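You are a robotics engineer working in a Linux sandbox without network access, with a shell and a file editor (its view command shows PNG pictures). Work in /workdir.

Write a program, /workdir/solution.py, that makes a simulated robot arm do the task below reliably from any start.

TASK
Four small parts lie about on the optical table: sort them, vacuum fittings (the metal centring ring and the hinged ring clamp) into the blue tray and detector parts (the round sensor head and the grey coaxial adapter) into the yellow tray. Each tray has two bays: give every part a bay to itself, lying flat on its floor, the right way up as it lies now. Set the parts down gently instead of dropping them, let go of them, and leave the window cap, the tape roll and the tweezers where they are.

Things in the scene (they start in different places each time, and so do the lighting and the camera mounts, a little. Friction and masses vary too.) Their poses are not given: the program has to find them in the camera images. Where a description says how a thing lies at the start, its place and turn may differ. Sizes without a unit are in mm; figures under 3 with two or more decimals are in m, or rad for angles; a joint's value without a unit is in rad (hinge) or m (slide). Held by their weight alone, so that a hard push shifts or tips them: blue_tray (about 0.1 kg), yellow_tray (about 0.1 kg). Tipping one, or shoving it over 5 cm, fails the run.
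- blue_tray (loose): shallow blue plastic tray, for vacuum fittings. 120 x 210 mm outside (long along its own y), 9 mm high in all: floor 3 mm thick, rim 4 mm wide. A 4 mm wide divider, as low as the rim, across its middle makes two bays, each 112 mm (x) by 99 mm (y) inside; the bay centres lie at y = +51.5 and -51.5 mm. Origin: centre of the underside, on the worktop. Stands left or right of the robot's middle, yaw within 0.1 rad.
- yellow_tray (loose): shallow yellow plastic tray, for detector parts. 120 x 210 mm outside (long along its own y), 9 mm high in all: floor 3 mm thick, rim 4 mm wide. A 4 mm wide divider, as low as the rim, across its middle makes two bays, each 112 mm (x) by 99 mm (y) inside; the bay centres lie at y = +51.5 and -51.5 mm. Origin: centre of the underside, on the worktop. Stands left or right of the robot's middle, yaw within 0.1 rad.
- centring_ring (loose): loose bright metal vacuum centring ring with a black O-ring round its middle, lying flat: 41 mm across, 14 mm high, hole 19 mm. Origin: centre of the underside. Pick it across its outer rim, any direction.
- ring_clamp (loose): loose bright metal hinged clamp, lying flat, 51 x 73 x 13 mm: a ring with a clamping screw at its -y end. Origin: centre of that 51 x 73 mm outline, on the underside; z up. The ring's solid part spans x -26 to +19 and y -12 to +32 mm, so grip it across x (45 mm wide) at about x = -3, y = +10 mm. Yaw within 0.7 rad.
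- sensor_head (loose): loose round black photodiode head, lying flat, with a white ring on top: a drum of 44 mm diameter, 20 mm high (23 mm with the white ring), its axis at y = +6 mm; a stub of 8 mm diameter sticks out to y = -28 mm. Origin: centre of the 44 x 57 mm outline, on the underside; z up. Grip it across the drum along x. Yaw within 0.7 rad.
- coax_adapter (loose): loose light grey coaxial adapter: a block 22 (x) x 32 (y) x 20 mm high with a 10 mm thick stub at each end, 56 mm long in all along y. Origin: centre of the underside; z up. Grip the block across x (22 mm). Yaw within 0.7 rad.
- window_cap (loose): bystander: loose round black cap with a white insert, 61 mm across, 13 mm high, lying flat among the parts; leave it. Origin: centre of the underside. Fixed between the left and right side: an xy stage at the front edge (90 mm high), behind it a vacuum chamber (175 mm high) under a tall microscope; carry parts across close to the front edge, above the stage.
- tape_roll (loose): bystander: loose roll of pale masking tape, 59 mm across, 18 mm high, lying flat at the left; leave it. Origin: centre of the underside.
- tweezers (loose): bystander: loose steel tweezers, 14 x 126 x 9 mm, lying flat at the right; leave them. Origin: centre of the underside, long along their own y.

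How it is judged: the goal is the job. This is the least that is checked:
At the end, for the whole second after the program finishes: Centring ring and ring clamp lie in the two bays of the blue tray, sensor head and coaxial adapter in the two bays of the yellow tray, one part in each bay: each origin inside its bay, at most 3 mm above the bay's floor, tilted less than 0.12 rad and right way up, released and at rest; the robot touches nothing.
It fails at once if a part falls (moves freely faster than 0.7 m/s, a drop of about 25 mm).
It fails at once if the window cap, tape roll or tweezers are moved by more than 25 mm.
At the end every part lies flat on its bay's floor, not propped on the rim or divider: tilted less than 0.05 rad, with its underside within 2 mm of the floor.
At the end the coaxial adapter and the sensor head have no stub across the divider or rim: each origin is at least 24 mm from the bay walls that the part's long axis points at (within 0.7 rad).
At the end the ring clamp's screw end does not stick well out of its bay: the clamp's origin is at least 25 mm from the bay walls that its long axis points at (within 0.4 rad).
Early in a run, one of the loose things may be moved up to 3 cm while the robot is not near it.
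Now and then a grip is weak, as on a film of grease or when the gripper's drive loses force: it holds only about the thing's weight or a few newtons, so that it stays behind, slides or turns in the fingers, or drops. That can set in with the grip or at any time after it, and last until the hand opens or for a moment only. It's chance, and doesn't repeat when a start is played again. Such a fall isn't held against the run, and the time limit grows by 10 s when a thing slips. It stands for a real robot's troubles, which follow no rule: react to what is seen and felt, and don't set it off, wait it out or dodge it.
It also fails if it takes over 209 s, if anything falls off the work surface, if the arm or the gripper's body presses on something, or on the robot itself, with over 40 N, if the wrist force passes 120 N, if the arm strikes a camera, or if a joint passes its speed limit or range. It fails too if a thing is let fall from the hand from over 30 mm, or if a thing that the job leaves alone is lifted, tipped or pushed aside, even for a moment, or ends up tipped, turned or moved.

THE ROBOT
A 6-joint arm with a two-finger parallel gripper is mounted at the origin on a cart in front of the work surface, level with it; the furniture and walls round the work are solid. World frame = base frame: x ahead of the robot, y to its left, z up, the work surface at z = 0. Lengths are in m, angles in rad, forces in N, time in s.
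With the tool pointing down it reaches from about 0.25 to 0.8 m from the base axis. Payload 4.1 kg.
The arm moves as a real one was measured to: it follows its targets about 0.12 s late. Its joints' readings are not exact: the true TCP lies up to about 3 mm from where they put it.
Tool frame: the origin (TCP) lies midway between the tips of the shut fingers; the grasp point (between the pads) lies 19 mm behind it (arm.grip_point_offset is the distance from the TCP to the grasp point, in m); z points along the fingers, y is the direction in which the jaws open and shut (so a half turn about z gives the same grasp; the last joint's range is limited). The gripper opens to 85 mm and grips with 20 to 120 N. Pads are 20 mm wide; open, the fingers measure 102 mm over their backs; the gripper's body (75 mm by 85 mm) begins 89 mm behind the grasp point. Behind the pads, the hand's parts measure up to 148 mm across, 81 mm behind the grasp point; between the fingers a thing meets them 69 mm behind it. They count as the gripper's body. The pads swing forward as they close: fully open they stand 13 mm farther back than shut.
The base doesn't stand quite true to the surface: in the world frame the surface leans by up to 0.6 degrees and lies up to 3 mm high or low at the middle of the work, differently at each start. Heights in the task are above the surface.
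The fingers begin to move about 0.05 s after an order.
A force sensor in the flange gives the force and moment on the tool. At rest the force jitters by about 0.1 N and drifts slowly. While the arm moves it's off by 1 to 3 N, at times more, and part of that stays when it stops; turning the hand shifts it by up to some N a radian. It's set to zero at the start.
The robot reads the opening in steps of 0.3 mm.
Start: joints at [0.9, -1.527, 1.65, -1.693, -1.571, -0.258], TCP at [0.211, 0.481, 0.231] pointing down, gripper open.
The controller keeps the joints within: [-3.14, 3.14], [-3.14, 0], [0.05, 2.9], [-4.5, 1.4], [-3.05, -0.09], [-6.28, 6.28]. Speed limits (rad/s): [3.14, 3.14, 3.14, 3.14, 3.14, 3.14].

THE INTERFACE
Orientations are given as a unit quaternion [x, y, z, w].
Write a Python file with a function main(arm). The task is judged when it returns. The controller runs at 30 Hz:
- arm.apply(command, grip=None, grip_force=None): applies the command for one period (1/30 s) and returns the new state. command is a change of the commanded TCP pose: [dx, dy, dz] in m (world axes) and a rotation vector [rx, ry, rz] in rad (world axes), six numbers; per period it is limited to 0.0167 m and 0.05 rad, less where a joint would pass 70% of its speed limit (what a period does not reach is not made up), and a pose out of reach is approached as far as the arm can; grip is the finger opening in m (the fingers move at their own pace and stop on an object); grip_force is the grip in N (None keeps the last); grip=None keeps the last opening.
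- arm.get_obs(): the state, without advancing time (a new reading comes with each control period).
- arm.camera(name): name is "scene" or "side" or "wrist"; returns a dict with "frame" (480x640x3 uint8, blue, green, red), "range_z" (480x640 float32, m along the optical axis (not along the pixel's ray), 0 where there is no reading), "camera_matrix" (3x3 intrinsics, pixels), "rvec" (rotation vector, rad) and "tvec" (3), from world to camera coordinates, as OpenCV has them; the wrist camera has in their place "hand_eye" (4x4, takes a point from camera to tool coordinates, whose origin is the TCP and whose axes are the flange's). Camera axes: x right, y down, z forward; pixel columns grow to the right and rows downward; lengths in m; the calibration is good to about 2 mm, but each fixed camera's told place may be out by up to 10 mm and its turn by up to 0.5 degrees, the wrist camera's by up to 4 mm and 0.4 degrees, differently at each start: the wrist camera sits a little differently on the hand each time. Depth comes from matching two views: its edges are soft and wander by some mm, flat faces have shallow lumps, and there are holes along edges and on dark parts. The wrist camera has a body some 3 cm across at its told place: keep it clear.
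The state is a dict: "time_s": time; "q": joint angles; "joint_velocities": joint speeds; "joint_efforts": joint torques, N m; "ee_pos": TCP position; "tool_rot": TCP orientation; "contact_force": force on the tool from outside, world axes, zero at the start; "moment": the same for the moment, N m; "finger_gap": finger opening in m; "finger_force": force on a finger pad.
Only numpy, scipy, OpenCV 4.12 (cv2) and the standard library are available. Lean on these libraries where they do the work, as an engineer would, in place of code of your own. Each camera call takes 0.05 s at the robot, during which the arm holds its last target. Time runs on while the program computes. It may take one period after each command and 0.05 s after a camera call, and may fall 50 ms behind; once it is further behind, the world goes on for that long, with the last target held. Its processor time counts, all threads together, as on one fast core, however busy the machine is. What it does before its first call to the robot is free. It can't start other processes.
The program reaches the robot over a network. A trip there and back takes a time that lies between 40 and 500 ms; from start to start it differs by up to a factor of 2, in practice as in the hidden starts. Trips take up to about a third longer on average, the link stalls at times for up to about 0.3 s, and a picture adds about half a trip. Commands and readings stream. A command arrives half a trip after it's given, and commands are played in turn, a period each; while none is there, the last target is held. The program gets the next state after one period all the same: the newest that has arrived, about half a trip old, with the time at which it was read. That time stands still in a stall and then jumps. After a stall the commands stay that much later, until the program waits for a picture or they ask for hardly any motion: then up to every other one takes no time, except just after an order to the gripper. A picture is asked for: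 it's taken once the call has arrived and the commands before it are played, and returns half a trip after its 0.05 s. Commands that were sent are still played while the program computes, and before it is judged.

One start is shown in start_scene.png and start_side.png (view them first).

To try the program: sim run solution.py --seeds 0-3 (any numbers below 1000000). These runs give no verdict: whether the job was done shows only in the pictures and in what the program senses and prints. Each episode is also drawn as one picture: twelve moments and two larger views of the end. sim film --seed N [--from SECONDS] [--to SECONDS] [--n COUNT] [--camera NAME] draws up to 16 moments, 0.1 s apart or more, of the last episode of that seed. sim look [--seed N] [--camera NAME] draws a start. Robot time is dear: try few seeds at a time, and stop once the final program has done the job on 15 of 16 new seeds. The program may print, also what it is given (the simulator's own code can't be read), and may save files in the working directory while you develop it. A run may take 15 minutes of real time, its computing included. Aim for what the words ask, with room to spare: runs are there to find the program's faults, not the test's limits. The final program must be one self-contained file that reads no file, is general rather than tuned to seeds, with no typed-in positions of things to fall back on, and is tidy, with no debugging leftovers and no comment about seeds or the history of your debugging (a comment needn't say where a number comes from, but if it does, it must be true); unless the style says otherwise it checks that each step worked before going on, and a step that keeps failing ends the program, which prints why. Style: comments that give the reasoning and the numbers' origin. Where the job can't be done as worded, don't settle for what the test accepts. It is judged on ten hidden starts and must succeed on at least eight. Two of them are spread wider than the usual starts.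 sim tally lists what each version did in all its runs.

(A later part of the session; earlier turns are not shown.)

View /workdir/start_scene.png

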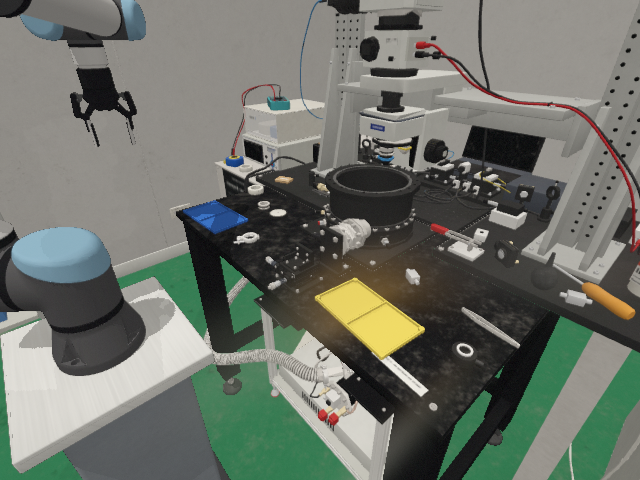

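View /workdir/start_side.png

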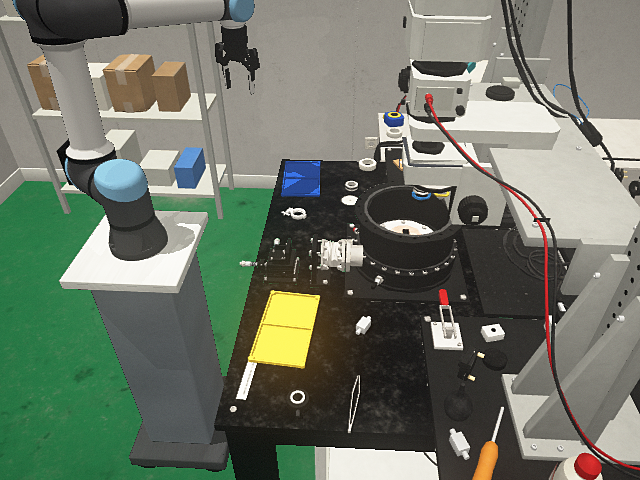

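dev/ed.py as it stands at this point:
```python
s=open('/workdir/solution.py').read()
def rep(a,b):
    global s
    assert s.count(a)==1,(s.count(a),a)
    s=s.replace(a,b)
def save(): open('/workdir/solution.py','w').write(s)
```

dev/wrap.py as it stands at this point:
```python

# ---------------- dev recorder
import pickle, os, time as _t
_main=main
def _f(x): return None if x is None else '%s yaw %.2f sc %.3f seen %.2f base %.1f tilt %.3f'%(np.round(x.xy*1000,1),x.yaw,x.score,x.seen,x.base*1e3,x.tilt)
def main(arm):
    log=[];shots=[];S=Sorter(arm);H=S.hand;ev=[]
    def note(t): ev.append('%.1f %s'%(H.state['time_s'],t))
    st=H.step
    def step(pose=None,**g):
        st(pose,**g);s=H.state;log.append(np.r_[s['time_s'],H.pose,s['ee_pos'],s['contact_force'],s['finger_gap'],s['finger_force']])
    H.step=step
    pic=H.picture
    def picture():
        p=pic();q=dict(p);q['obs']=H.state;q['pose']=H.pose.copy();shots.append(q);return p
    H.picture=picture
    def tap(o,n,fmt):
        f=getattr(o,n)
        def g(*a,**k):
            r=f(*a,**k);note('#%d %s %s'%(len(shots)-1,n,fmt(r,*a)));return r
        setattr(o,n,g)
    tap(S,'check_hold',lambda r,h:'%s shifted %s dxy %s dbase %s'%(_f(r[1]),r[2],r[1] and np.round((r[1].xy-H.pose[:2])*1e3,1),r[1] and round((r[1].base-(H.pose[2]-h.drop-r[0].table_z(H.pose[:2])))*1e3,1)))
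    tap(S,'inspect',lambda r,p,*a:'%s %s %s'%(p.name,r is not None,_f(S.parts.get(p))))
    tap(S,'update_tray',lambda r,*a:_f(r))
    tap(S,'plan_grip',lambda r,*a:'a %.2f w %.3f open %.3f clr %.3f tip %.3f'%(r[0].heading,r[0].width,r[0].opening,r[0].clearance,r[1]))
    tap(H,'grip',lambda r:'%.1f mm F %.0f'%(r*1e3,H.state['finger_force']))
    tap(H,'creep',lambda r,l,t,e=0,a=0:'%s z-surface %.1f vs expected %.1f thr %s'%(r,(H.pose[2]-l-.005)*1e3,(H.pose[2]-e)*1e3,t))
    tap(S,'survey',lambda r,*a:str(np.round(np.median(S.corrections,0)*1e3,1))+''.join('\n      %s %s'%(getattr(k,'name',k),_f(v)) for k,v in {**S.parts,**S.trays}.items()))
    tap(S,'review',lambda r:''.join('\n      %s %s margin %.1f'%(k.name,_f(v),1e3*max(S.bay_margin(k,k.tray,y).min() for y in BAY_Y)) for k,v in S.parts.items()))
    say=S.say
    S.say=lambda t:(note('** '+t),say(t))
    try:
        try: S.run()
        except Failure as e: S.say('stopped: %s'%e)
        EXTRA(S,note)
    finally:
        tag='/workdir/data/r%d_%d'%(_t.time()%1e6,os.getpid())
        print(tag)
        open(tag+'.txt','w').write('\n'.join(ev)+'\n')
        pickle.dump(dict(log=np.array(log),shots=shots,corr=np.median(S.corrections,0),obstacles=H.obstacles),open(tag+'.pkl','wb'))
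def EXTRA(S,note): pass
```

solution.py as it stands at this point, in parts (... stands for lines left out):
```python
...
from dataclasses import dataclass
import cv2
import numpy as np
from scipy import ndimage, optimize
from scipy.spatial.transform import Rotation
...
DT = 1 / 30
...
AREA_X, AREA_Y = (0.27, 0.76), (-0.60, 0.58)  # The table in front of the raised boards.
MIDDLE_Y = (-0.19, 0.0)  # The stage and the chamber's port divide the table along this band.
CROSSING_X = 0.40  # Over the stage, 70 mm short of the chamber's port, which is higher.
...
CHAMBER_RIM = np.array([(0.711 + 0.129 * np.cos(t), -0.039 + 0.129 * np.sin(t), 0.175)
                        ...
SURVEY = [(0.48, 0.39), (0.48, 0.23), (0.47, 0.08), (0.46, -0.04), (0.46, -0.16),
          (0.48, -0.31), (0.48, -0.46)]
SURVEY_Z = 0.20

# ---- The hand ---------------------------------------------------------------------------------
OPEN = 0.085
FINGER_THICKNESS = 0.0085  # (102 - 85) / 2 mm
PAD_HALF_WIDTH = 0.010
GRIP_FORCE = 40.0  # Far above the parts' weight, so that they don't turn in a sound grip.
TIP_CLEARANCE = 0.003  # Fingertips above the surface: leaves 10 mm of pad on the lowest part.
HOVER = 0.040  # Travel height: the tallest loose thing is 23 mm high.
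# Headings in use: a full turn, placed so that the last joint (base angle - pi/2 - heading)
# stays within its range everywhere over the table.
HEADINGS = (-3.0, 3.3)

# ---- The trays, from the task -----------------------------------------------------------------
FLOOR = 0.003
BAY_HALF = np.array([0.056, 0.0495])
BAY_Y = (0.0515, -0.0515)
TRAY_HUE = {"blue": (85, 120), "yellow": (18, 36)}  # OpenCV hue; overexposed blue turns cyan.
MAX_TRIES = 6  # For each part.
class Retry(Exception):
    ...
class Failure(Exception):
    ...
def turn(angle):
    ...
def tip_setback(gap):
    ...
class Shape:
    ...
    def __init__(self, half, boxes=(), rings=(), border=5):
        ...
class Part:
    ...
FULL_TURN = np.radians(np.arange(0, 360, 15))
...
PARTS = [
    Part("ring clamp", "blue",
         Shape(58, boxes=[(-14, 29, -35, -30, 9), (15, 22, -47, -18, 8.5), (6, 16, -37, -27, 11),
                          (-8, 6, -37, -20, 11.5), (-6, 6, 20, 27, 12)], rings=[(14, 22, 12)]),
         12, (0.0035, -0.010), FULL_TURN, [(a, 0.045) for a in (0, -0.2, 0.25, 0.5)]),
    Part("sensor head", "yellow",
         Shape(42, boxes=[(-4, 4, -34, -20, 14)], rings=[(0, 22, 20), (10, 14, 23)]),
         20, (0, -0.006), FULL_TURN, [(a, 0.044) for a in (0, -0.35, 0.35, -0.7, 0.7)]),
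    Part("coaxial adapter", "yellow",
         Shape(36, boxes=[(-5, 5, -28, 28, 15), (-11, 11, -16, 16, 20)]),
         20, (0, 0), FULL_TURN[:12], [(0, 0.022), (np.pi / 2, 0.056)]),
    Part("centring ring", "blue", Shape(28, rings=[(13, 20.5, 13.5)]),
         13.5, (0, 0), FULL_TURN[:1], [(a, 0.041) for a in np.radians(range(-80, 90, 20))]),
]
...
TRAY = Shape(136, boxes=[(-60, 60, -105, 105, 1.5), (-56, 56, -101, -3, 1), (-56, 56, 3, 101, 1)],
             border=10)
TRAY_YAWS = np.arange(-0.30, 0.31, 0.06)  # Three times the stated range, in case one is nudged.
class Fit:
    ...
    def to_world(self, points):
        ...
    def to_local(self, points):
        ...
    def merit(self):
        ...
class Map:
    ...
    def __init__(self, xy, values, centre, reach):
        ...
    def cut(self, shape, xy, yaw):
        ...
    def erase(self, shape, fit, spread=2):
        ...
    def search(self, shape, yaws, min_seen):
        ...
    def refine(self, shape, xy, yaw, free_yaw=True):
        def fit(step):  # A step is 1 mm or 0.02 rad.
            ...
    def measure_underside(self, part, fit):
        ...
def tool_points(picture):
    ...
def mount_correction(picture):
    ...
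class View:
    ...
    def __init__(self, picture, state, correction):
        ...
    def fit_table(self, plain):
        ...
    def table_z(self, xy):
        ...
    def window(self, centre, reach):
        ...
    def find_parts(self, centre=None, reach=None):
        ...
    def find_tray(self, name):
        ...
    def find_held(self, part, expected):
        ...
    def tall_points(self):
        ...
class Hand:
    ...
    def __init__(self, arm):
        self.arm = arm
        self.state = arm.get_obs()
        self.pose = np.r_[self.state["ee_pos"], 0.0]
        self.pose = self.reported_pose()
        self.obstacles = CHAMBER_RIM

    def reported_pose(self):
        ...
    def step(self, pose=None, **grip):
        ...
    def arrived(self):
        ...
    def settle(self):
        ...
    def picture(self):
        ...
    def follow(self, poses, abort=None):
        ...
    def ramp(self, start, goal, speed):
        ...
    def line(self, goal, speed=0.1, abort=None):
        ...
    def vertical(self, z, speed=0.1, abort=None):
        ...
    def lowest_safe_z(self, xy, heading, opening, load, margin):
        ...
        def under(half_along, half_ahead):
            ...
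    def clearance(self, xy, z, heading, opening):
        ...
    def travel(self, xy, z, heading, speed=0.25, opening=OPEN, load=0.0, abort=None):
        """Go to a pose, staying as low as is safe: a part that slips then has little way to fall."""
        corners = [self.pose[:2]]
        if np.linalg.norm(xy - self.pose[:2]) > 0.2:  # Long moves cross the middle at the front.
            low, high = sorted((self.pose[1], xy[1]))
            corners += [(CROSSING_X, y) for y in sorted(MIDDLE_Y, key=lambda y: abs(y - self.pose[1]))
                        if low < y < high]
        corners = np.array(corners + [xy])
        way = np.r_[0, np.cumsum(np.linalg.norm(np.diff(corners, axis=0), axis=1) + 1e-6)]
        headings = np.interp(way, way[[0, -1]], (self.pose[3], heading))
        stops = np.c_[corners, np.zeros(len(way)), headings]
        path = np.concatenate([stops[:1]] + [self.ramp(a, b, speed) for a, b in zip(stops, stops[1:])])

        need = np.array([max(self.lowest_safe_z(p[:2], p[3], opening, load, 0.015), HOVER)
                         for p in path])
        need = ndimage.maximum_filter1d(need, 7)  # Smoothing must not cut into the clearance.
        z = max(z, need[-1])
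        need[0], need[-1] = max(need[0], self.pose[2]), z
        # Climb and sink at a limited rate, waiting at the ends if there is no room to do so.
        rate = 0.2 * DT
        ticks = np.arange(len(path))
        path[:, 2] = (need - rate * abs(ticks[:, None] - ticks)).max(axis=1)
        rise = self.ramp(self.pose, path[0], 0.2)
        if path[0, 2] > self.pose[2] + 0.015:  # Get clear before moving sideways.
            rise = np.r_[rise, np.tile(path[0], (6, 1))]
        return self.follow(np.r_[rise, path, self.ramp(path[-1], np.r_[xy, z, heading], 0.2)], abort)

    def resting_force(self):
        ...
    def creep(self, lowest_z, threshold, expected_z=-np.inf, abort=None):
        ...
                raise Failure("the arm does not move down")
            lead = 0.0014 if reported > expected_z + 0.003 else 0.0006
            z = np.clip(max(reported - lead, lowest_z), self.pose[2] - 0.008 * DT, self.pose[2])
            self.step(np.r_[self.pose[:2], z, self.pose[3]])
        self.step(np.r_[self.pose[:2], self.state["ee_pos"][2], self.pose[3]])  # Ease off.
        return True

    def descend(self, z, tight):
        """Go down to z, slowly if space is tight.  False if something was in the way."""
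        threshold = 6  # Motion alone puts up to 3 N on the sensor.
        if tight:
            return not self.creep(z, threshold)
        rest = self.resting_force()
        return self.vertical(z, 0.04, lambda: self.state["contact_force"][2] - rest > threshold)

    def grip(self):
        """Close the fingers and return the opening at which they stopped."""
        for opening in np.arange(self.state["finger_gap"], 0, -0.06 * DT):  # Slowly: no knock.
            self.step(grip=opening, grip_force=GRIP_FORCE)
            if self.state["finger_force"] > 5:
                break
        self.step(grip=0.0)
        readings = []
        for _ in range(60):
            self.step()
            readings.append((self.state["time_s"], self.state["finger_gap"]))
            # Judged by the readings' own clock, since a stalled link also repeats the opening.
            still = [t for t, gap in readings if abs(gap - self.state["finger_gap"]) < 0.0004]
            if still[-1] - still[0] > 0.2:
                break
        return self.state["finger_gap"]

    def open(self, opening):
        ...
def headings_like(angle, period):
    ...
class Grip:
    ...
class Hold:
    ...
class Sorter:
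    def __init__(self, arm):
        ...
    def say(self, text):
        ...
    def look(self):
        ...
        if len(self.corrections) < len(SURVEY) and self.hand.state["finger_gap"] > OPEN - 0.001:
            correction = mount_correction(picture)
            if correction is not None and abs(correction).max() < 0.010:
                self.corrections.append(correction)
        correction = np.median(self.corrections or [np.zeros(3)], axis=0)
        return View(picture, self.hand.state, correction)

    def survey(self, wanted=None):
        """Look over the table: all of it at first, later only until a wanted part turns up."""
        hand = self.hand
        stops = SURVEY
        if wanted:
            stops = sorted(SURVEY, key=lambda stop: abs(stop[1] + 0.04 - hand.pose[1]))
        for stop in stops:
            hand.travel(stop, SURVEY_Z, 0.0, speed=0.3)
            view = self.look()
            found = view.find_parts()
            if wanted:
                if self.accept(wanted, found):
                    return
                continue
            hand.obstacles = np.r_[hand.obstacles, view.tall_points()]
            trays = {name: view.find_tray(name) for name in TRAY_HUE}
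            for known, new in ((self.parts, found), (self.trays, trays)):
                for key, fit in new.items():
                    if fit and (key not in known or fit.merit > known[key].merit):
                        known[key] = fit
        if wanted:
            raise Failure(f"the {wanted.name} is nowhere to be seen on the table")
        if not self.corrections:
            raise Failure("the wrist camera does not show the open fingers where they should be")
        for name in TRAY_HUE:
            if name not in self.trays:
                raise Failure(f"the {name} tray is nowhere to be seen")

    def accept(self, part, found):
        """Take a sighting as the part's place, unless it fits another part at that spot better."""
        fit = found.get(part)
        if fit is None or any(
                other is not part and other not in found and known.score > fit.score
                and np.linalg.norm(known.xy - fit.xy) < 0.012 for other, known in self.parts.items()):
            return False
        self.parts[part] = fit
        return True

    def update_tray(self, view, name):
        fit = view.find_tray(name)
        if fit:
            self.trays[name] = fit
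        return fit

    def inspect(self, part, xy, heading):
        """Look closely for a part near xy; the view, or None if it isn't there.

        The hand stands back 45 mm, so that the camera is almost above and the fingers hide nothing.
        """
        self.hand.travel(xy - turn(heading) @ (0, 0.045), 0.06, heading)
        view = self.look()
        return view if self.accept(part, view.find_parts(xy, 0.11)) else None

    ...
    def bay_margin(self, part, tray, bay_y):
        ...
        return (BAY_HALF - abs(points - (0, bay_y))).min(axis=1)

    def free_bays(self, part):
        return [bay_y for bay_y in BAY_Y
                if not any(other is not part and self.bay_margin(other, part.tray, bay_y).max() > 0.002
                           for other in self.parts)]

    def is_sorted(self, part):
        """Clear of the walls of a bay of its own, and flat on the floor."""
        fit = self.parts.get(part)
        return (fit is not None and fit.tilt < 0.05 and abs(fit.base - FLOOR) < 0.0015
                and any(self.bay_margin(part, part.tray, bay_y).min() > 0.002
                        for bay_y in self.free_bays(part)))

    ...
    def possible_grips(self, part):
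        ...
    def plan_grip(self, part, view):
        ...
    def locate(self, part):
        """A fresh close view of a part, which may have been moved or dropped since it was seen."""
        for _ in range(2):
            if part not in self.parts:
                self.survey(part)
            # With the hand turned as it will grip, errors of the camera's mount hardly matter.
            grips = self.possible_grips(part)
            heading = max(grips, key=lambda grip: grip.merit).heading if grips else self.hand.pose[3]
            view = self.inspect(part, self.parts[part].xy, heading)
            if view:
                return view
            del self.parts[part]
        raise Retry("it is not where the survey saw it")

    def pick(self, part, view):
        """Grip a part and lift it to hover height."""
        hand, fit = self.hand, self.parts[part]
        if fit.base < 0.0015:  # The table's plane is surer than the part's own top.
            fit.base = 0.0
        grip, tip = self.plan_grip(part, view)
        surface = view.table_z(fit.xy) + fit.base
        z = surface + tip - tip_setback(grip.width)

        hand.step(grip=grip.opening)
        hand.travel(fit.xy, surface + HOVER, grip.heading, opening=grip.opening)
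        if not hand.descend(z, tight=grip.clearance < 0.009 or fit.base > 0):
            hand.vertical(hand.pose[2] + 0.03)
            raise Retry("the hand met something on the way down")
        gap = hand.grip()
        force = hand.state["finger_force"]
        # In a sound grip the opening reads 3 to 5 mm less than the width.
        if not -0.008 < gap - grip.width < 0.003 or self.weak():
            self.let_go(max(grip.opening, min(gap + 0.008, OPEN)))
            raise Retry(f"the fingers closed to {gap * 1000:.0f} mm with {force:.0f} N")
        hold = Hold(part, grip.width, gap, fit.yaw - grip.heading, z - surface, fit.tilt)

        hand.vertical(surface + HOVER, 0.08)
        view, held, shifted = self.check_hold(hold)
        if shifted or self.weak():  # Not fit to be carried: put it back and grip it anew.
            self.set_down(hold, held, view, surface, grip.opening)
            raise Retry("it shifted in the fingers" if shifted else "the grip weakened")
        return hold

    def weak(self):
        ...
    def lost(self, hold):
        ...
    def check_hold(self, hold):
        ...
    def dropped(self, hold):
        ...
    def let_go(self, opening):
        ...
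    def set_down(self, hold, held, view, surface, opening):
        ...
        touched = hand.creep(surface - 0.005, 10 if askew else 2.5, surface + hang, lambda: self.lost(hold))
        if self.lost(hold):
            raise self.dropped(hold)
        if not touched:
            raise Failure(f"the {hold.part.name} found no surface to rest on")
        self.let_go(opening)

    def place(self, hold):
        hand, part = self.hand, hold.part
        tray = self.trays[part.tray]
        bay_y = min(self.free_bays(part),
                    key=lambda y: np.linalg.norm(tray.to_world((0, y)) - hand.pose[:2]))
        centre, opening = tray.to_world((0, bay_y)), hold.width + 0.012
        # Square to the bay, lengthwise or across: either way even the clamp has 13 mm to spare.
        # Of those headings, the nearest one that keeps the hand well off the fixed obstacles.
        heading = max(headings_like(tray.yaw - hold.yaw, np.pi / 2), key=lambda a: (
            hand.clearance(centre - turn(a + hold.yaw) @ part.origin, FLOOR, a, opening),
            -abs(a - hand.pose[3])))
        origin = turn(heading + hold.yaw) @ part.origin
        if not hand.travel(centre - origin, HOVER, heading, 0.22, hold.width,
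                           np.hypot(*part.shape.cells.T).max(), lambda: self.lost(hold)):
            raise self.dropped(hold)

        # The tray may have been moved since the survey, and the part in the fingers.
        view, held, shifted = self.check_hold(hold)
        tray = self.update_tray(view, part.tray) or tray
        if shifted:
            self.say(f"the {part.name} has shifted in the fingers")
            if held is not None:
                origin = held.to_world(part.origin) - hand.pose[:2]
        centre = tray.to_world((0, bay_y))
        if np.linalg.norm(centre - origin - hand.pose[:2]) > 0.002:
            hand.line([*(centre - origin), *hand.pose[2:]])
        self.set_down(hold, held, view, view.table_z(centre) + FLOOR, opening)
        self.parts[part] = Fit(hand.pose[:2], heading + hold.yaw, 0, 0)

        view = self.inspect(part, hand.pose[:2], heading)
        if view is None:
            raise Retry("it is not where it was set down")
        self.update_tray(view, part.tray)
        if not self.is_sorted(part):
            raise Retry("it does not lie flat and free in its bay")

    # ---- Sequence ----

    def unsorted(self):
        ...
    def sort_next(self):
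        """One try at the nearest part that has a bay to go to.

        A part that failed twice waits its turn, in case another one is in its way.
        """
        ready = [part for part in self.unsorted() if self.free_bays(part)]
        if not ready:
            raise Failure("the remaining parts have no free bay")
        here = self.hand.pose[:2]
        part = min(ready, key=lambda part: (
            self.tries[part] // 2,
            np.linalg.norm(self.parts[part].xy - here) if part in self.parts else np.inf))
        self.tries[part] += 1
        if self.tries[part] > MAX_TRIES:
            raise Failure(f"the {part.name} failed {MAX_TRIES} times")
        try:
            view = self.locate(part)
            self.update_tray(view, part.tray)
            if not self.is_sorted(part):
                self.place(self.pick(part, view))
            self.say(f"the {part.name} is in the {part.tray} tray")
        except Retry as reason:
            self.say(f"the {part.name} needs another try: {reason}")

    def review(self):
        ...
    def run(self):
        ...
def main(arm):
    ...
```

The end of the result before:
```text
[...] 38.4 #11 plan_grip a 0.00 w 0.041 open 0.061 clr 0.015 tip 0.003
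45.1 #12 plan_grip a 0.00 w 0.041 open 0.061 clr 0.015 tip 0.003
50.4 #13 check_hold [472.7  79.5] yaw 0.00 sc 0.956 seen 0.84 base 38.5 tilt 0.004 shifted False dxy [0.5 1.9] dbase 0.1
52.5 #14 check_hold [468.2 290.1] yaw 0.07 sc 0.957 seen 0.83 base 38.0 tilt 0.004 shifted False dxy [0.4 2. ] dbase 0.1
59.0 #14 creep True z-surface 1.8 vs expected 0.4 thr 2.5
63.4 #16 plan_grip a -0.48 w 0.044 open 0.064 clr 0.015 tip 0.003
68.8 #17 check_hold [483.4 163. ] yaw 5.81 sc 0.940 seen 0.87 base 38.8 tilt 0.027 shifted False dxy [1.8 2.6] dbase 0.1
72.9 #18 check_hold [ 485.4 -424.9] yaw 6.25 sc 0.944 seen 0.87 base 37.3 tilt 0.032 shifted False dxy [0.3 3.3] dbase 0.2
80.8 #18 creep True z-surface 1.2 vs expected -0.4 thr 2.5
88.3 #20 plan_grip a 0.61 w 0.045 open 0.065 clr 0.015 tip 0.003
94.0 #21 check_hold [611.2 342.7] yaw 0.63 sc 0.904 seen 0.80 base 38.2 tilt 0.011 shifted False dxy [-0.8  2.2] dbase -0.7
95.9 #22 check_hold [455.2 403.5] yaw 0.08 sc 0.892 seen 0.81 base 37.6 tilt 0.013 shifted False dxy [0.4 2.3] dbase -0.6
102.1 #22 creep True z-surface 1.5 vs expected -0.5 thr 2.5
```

```bash
cd /workdir; rm data/r*.pkl; python3 - <<'E'
import pickle,glob,numpy as np
n=0
for f in sorted(glob.glob('/workdir/data/*/r*.pkl')):
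    L=pickle.load(open(f,'rb'))['log'];m=L[:,12]>.3
    e=np.flatnonzero(np.diff(m.astype(int)))
    for a,b in zip(e[::2],e[1::2]):
        F=L[a+6:b-5,12]
        if len(F)<3: continue
        n+=1
        if F.min()<.85*F.max() or F.max()<35: print(f[-8:],'%.1f-%.1f'%(L[a,0],L[b,0]),np.round(L[a+1:b:max(1,(b-a)//25),12]).astype(int))
print(n)
E
```

View /workdir/pics/film_18_8.png

```text
1709.pkl 57.4-58.1 [15 38 40 40 40 40 40 36  5  3  1  1  1  1  1  1  1  1  1  1]
1706.pkl 41.9-42.8 [22 40 39 39 39 39 40 38 14 14 14 14 14 14 14 14 14 14 14 14 14 14 14]
1180.pkl 43.6-44.9 [13 39 50 50 50 50 50 50 50  1  1  1  1  2  2  2  2  2  2  2  2  2  2  2
  2  2  2  2  2  2  2  2  2  2  2]
1179.pkl 18.8-29.3 [15 19 23 23 23 23 23 23 23 23 23 23 23 23 23 23 23 23 23 23 23 23 23 23
 23 23 23]
1179.pkl 36.9-56.5 [12 51 51 51 51 51 51 27 27 27 27 27 27 27 27 27 27 27 27 27 27 27 28 28
 29 31]
1305.pkl 94.1-94.5 [1 1 1 1 2 2 3 4 4 4 4 4 3 1]
1303.pkl 18.5-19.4 [ 6 20 41 41 41 41 41 41 14  5  5  5  5  5  5  5  5  5  5  5  5  5  5  5
  5  5]
1303.pkl 24.8-25.7 [ 2 20 39 41 41 41 41 41 41 41  8  8  8  8 10 11 12 12 12 12 12 12 12 12
 12]
1446.pkl 42.5-43.3 [ 7 21 40 39 39 40 40 14  7  2  1  1  1  1  1  1  1  1  1  1  1  1]
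70
```

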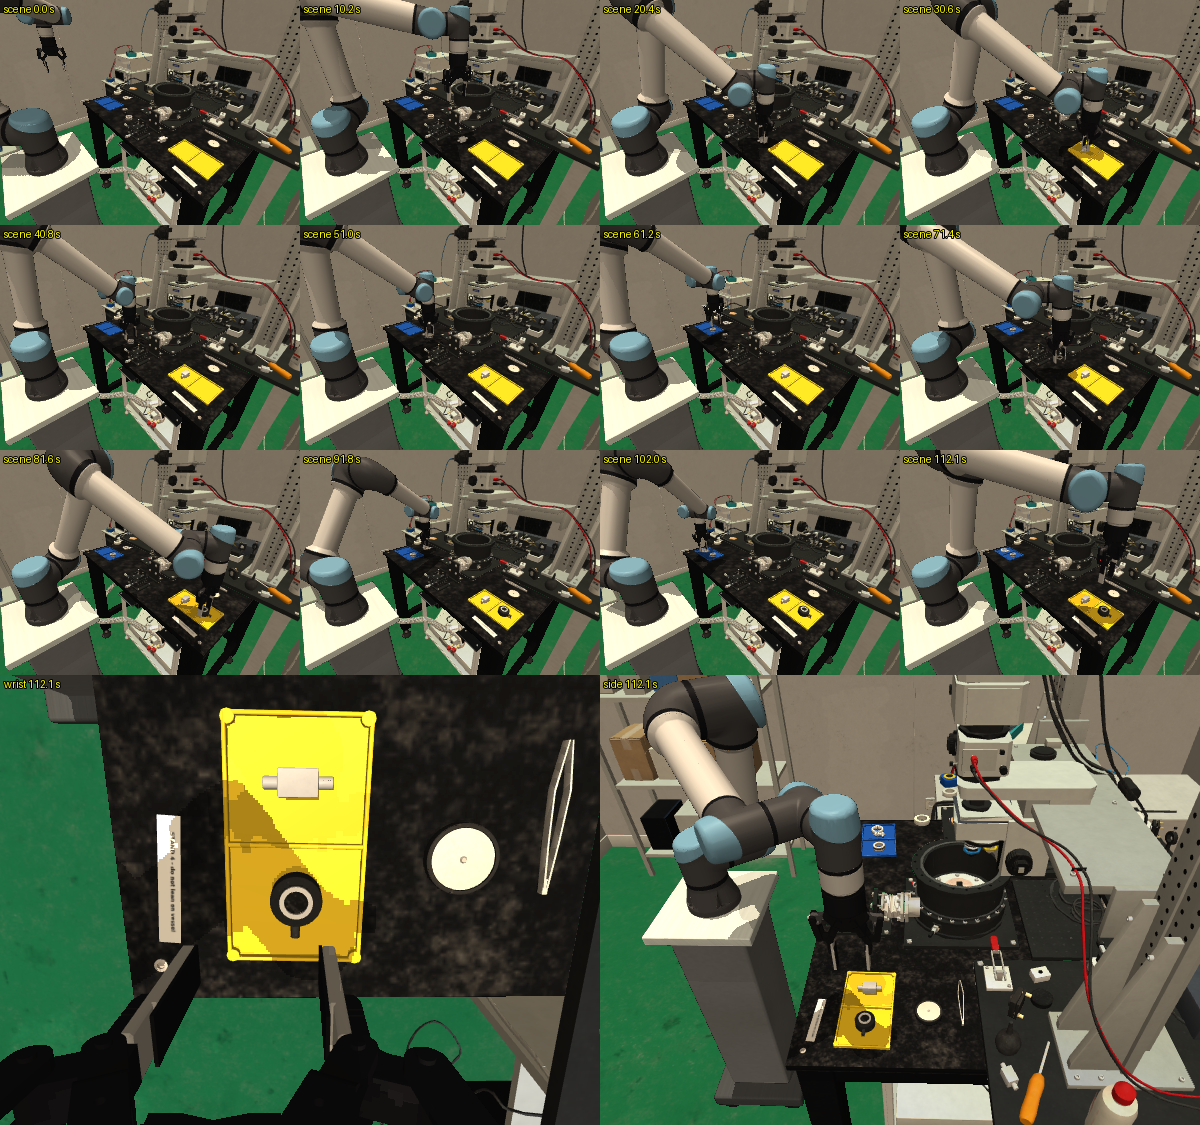

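```bash
cd /workdir; python3 - <<'E'
import sys;sys.path.insert(0,'dev')
from ed import *
import ed
rep("HOVER = 0.040  # Travel height: the tallest loose thing is 23 mm high.","HOVER = 0.042  # Travel height above the table: a carried part clears the tallest other by 13 mm.")
rep("        self.obstacles = CHAMBER_RIM\n","        self.obstacles = CHAMBER_RIM\n        self.table = np.zeros(3)  # Its plane: z = (x, y, 1) . table\n")
rep('''        need = np.array([max(self.lowest_safe_z(p[:2], p[3], opening, load, 0.015), HOVER)
                         for p in path])
''','''        hover = path[:, :2] @ self.table[:2] + self.table[2] + HOVER
        need = np.maximum([self.lowest_safe_z(p[:2], p[3], opening, load, 0.015) for p in path],
                          np.maximum(hover, min(self.pose[2], z)))
''')
rep('''"""Go to a pose, staying as low as is safe: a part that slips then has little way to fall."""''',
'''"""Go to a pose, or as low above it as is safe.

        The way is kept low too: a part that slips then has little way to fall.
        """''')
rep("hand.travel(centre - origin, HOVER, heading","hand.travel(centre - origin, 0.0, heading")
a=ed.s.index("    def descend(");b=ed.s.index("    def grip(self)")
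ed.s=ed.s[:a]+'''    def descend(self, z, careful):
        """Go down to z, creeping the last stretch of length careful.  False if something was met."""
        threshold = 6  # Motion alone puts up to 3 N on the sensor.
        rest = self.resting_force()
        if not self.vertical(min(z + careful, self.pose[2]), 0.04,
                             lambda: self.state["contact_force"][2] - rest > threshold):
            return False
        return not careful or not self.creep(z, threshold)

'''+ed.s[b:]
rep('''        if not hand.descend(z, tight=grip.clearance < 0.009 or fit.base > 0):
''','''        # Creep all the way past a close obstacle, and the last bit where a rim may be underneath.
        careful = np.inf if grip.clearance < 0.009 else 0.008 if fit.base > 0 else 0.0
        if not hand.descend(z, careful):
''')
a=ed.s.index("    def survey(");b=ed.s.index("    def accept(")
ed.s=ed.s[:a]+'''    def survey(self):
        """Map the table and the obstacles, and keep the best sighting of each part and tray."""
        hand = self.hand
        ground = []
        for stop in SURVEY:
            hand.travel(stop, SURVEY_Z, 0.0, speed=0.3)
            view = self.look()
            hand.obstacles = np.r_[hand.obstacles, view.tall_points()]
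            ground += [(x, stop[1], 1, view.table_z((x, stop[1]))) for x in AREA_X]
            trays = {name: view.find_tray(name) for name in TRAY_HUE}
            for known, new in ((self.parts, view.find_parts()), (self.trays, trays)):
                for key, fit in new.items():
                    if fit and (key not in known or fit.merit > known[key].merit):
                        known[key] = fit
        ground = np.array(ground)
        hand.table = np.linalg.lstsq(ground[:, :3], ground[:, 3], rcond=None)[0]
        if not self.corrections:
            raise Failure("the wrist camera does not show the open fingers where they should be")
        for name in TRAY_HUE:
            if name not in self.trays:
                raise Failure(f"the {name} tray is nowhere to be seen")

    def search(self, part):
        """Go over the survey's stops again, the nearest first, until a missing part turns up."""
        for stop in sorted(SURVEY, key=lambda stop: abs(stop[1] - self.hand.pose[1])):
            self.hand.travel(stop, SURVEY_Z, 0.0, speed=0.3)
            if self.accept(part, self.look().find_parts()):
                return
        raise Failure(f"the {part.name} is nowhere to be seen lying flat on the table")

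'''+ed.s[b:]
rep("self.survey(part)","self.search(part)")
rep('''        fit = view.find_tray(name)
        if fit:
            self.trays[name] = fit
        return fit
''','''        """Take a tray's place from a view, if that shows it.  What lies sorted in it moves along."""
        old, new = self.trays[name], view.find_tray(name)
        if new is None or np.linalg.norm(new.xy - old.xy) > 0.05:  # It can't have gone so far.
            return old
        for part, fit in self.parts.items():
            if part.tray == name and self.is_sorted(part):
                fit.xy, fit.yaw = new.to_world(old.to_local(fit.xy)), fit.yaw + new.yaw - old.yaw
        self.trays[name] = new
        return new
''')
rep("tray = self.update_tray(view, part.tray) or tray","tray = self.update_tray(view, part.tray)")
rep('''        view = self.look()
        return view if self.accept''','''        view = self.look()
        self.update_tray(view, part.tray)
        return view if self.accept''')
rep('''        view = self.inspect(part, hand.pose[:2], heading)
        if view is None:
            raise Retry("it is not where it was set down")
        self.update_tray(view, part.tray)
''','''        if self.inspect(part, hand.pose[:2], heading) is None:
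            raise Retry("it is not where it was set down")
''')
rep('''            self.update_tray(view, part.tray)
            if not self.is_sorted(part):
                self.place(self.pick(part, view))
''','''            if not self.is_sorted(part):
                bay_y = self.choose_bay(part)
                self.place(self.pick(part, view), bay_y)
''')
rep('''    def place(self, hold):
        hand, part = self.hand, hold.part
        tray = self.trays[part.tray]
        bay_y = min(self.free_bays(part),
                    key=lambda y: np.linalg.norm(tray.to_world((0, y)) - hand.pose[:2]))
''','''    def place(self, hold, bay_y):
        """Carry a part to the middle of a bay, set it down and see how it lies."""
        hand, part = self.hand, hold.part
        tray = self.trays[part.tray]
''')
rep('''    def is_sorted(self, part):''','''    def choose_bay(self, part):
        """The free bay that is the shortest carry away."""
        bays = self.free_bays(part)
        if not bays:
            raise Retry("both bays are taken")
        tray = self.trays[part.tray]
        return min(bays, key=lambda y: np.linalg.norm(tray.to_world((0, y)) - self.parts[part].xy))

    def is_sorted(self, part):''')
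save()
w=open('dev/wrap.py').read()
w=w.replace("q=dict(p);","q=dict(p);q['range_z']=q['range_z'].astype(np.float32);").replace("shots=shots,","shots=shots[:30],")
open('dev/wrap.py','w').write(w)
E
cat > dev/lose.py <<'E'
# dev only: lengthwise adapter grip; two parts are put back unbeknown to the program, as if lost
PARTS[2].grips=PARTS[2].grips[1:]
_pl=Sorter.place;_seen=set()
def _lose(self,hold,bay):
    H=self.hand;n=hold.part.name
    if n in('centring ring','ring clamp') and n not in _seen:
        _seen.add(n);z=H.pose[2];H.vertical(z-HOVER+hold.drop+.003);H.open(.06);H.vertical(z);H.step(grip=0.)
        if n=='ring clamp': H.travel(H.pose[:2]*(0,1)+(.42,0)-(0,.1*np.sign(H.pose[1])),.06,H.pose[3])
    return _pl(self,hold,bay)
Sorter.place=_lose
E
mv data/r* data/old; cat solution.py dev/wrap.py dev/lose.py > dev/reclose.py; sim run dev/reclose.py --seeds 13; cat data/r*.txt
python3 - <<'E'
import sys,pickle,glob;sys.path.insert(0,'/workdir')
import numpy as np, solution as S,cv2
for f in sorted(glob.glob('data/*/r*.pkl'))[::2]:
    d=pickle.load(open(f,'rb'));r={n:[] for n in S.TRAY_HUE}
    for s in d['shots']:
        hsv=cv2.cvtColor(s['frame'],cv2.COLOR_BGR2HSV)
        for n,(l,h) in S.TRAY_HUE.items():
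            m=cv2.erode(cv2.inRange(hsv,(l-8,30,100),(h+8,255,255)),np.ones((25,25)))>0;m&=hsv[...,1]>np.median(hsv[m,1])*.5 if m.any() else m
            if m.sum()>15000: r[n].append(np.r_[np.percentile(hsv[m],10,axis=0),np.percentile(hsv[m,0],90)])
    print(f[-8:],[(n,np.min(v,0)[:3],np.max(v,0)[3]) for n,v in r.items() if v])
E
```

```text
seed 13: ran (128.12 s, 4.19 s of it while the program computed)
  peaks (forces smoothed over 0.04 s; joint_speed as a share of its limit): {'wrist_N': 14.38, 'joint_speed': 0.37}
  printed:
    [ 33.6 s] the coaxial adapter is in the yellow tray
    [ 45.4 s] the centring ring needs another try: it slipped out of the fingers
    [ 64.1 s] the centring ring is in the blue tray
    [ 76.9 s] the ring clamp needs another try: it slipped out of the fingers
    [100.2 s] the ring clamp is in the blue tray
    [121.1 s] the sensor head is in the yellow tray
    [126.6 s] all four parts are sorted
    /workdir/data/r219298_1828
seed 13 drawn, picture: /workdir/pics/film_20_13.png
1 run
12.9 #6 survey [-1.5 -2.4  0.5]
      sensor head [633.7 320. ] yaw 0.65 sc 0.955 seen 1.00 base -0.0 tilt 0.014
      ring clamp [429.4  28.3] yaw 2.93 sc 0.940 seen 1.00 base -0.2 tilt 0.014
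      centring ring [597.1 210.7] yaw 0.00 sc 0.965 seen 1.00 base -0.1 tilt 0.014
      coaxial adapter [ 573.3 -391.1] yaw 2.77 sc 0.969 seen 1.00 base -0.2 tilt 0.027
      yellow [476.6 246.9] yaw -0.09 sc 0.982 seen 1.00 base 0.0 tilt 0.000
      blue [ 416.3 -405.8] yaw -0.04 sc 0.970 seen 0.95 base 0.0 tilt 0.000
15.3 #7 update_tray [476.6 246.9] yaw -0.09 sc 0.982 seen 1.00 base 0.0 tilt 0.000
15.3 #7 inspect coaxial adapter True [ 572.6 -393.8] yaw 2.77 sc 0.984 seen 1.00 base -0.1 tilt 0.006
15.3 #7 plan_grip a 1.20 w 0.056 open 0.068 clr 0.015 tip 0.006
18.9 #7 grip 52.4 mm F 41
20.4 #8 check_hold [ 569.3 -392.3] yaw 2.78 sc 0.945 seen 0.79 base 39.0 tilt 0.016 shifted False dxy [-3.4  1.4] dbase -1.5
24.6 #9 check_hold [468.4 196.3] yaw 3.07 sc 0.938 seen 0.79 base 39.8 tilt 0.018 shifted False dxy [-3.6  0.6] dbase -1.5
24.6 #9 update_tray [476.4 248.1] yaw -0.09 sc 0.947 seen 0.88 base 0.0 tilt 0.000
31.2 #9 creep True z-surface 3.1 vs expected -0.4 thr 2.5
33.6 #10 update_tray [475.9 247. ] yaw -0.09 sc 0.973 seen 0.97 base 0.0 tilt 0.000
33.6 #10 inspect coaxial adapter True [471.8 194.9] yaw -0.09 sc 0.982 seen 1.00 base 2.9 tilt 0.009
33.6 ** the coaxial adapter is in the yellow tray
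36.2 #11 update_tray [ 416.3 -405.8] yaw -0.04 sc 0.970 seen 0.95 base 0.0 tilt 0.000
36.2 #11 inspect centring ring True [596.8 208.5] yaw 0.00 sc 0.969 seen 1.00 base -0.0 tilt 0.007
36.2 #11 plan_grip a 0.00 w 0.041 open 0.061 clr 0.015 tip 0.003
40.4 #11 grip 36.4 mm F 40
41.9 #12 check_hold [597.3 210.2] yaw 0.00 sc 0.962 seen 0.83 base 39.9 tilt 0.004 shifted False dxy [0.5 1.7] dbase -0.6
45.4 ** the centring ring needs another try: it slipped out of the fingers
47.0 #13 update_tray [ 416.3 -405.8] yaw -0.04 sc 0.970 seen 0.95 base 0.0 tilt 0.000
47.0 #13 inspect centring ring True [596.7 208.9] yaw 0.00 sc 0.971 seen 1.00 base 0.0 tilt 0.003
47.0 #13 plan_grip a 0.00 w 0.041 open 0.061 clr 0.015 tip 0.003
50.9 #13 grip 36.4 mm F 40
52.4 #14 check_hold [597.1 210.4] yaw 0.00 sc 0.957 seen 0.83 base 40.0 tilt 0.002 shifted False dxy [0.5 1.5] dbase -0.6
56.4 #15 check_hold [ 418.8 -352.7] yaw -0.04 sc 0.957 seen 0.83 base 40.1 tilt 0.003 shifted False dxy [0.6 1.6] dbase -0.6
56.4 #15 update_tray [ 417.  -405.1] yaw -0.04 sc 0.974 seen 0.59 base 0.0 tilt 0.000
61.7 #15 creep True z-surface 2.3 vs expected 0.2 thr 2.5
64.1 #16 update_tray [ 416.6 -405.7] yaw -0.04 sc 0.949 seen 0.85 base 0.0 tilt 0.000
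64.1 #16 inspect centring ring True [ 418.  -355.1] yaw 0.00 sc 0.984 seen 1.00 base 3.2 tilt 0.001
64.1 ** the centring ring is in the blue tray
66.9 #17 update_tray [ 416.6 -405.7] yaw -0.04 sc 0.949 seen 0.85 base 0.0 tilt 0.000
66.9 #17 inspect ring clamp True [429.3  29.2] yaw 2.92 sc 0.936 seen 1.00 base -0.0 tilt 0.012
66.9 #17 plan_grip a -0.22 w 0.045 open 0.065 clr 0.015 tip 0.003
70.9 #17 grip 40.6 mm F 39
72.4 #18 check_hold [430.   30.3] yaw 2.93 sc 0.898 seen 0.92 base 40.5 tilt 0.008 shifted False dxy [0.7 1.1] dbase -0.7
76.9 ** the ring clamp needs another try: it slipped out of the fingers
78.1 #19 update_tray [ 416.6 -405.7] yaw -0.04 sc 0.949 seen 0.85 base 0.0 tilt 0.000
78.1 #19 inspect ring clamp False [420.1 -70.2] yaw 2.92 sc 0.000 seen 0.00 base 0.0 tilt 0.000
83.4 #22 update_tray [ 416.6 -405.7] yaw -0.04 sc 0.949 seen 0.85 base 0.0 tilt 0.000
83.4 #22 inspect ring clamp True [428.7  28.5] yaw 2.92 sc 0.943 seen 1.00 base -0.0 tilt 0.008
83.4 #22 plan_grip a -0.22 w 0.045 open 0.065 clr 0.015 tip 0.003
87.3 #22 grip 40.6 mm F 39
88.8 #23 check_hold [429.5  30.4] yaw 2.93 sc 0.904 seen 0.92 base 40.5 tilt 0.010 shifted False dxy [0.8 1.8] dbase -0.7
92.5 #24 check_hold [ 418.2 -465.3] yaw 3.11 sc 0.899 seen 0.91 base 40.0 tilt 0.011 shifted False dxy [0.6 2. ] dbase -0.7
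92.5 #24 update_tray [ 416.1 -406.1] yaw -0.04 sc 0.959 seen 0.67 base 0.0 tilt 0.000
97.8 #24 creep True z-surface 1.5 vs expected -0.4 thr 2.5
100.2 #25 update_tray [ 415.8 -405.6] yaw -0.04 sc 0.967 seen 0.59 base 0.0 tilt 0.000
100.2 #25 inspect ring clamp True [ 417.3 -467.4] yaw 3.11 sc 0.940 seen 1.00 base 3.0 tilt 0.009
100.2 ** the ring clamp is in the blue tray
105.1 #26 update_tray [475.9 247. ] yaw -0.09 sc 0.973 seen 0.97 base 0.0 tilt 0.000
105.1 #26 inspect sensor head True [633.1 316.7] yaw 0.66 sc 0.967 seen 1.00 base 0.1 tilt 0.006
105.1 #26 plan_grip a 0.66 w 0.044 open 0.064 clr 0.015 tip 0.003
108.8 #26 grip 40.9 mm F 40
110.3 #27 check_hold [631.3 319.6] yaw 0.65 sc 0.953 seen 0.87 base 40.5 tilt 0.039 shifted False dxy [-1.8  2.8] dbase -0.7
112.0 #28 check_hold [481.9 307.4] yaw -0.10 sc 0.956 seen 0.88 base 41.2 tilt 0.032 shifted False dxy [0.7 3.1] dbase -0.8
112.0 #28 update_tray [476.7 246.7] yaw -0.09 sc 0.973 seen 0.51 base 0.0 tilt 0.000
118.7 #28 creep True z-surface 2.0 vs expected -0.5 thr 2.5
121.1 #29 update_tray [476.1 246.1] yaw -0.09 sc 0.956 seen 0.78 base 0.0 tilt 0.000
121.1 #29 inspect sensor head True [480.5 304.3] yaw -0.09 sc 0.981 seen 1.00 base 3.0 tilt 0.009
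121.1 ** the sensor head is in the yellow tray
123.1 #30 update_tray [476.3 247.3] yaw -0.09 sc 0.977 seen 0.91 base 0.0 tilt 0.000
126.6 #31 update_tray [ 417.2 -404.9] yaw -0.04 sc 0.960 seen 0.94 base 0.0 tilt 0.000
126.6 #31 review 
      sensor head [481.2 306. ] yaw -0.11 sc 0.985 seen 1.00 base 3.0 tilt 0.002 margin 20.1
      centring ring [ 418.3 -354.1] yaw 0.00 sc 0.983 seen 1.00 base 3.0 tilt 0.003 margin 28.6
      coaxial adapter [472.5 195.4] yaw -0.09 sc 0.976 seen 1.00 base 2.9 tilt 0.017 margin 21.0
      ring clamp [ 418.6 -466.9] yaw 3.11 sc 0.932 seen 1.00 base 2.7 tilt 0.011 margin 12.1
126.6 ** all four parts are sorted
1709.pkl [('blue', array([ 93., 105., 224.]), np.float64(108.0)), ('yellow', array([ 24., 126., 170.]), np.float64(30.0))]
1706.pkl [('blue', array([ 94.,  97., 129.]), np.float64(109.0)), ('yellow', array([ 22., 144., 164.]), np.float64(31.0))]
1179.pkl [('blue', array([ 94., 117., 148.]), np.float64(114.0)), ('yellow', array([ 23., 131., 169.]), np.float64(30.0))]
1305.pkl [('blue', array([ 93.,  96., 179.]), np.float64(109.0)), ('yellow', array([ 23., 141., 123.]), np.float64(29.0))]
1414.pkl [('blue', array([ 94., 104., 128.]), np.float64(109.0)), ('yellow', array([ 22., 145., 167.]), np.float64(31.0))]
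1411.pkl [('blue', array([ 78.,  89., 229.]), np.float64(108.0)), ('yellow', array([ 23., 105., 167.]), np.float64(31.0))]
1454.pkl [('blue', array([ 94., 107., 224.]), np.float64(108.0)), ('yellow', array([ 24., 126., 171.]), np.float64(30.0))]
1465.pkl [('blue', array([ 94., 106., 186.]), np.float64(110.0)), ('yellow', array([ 24., 146., 177.]), np.float64(30.0))]
```

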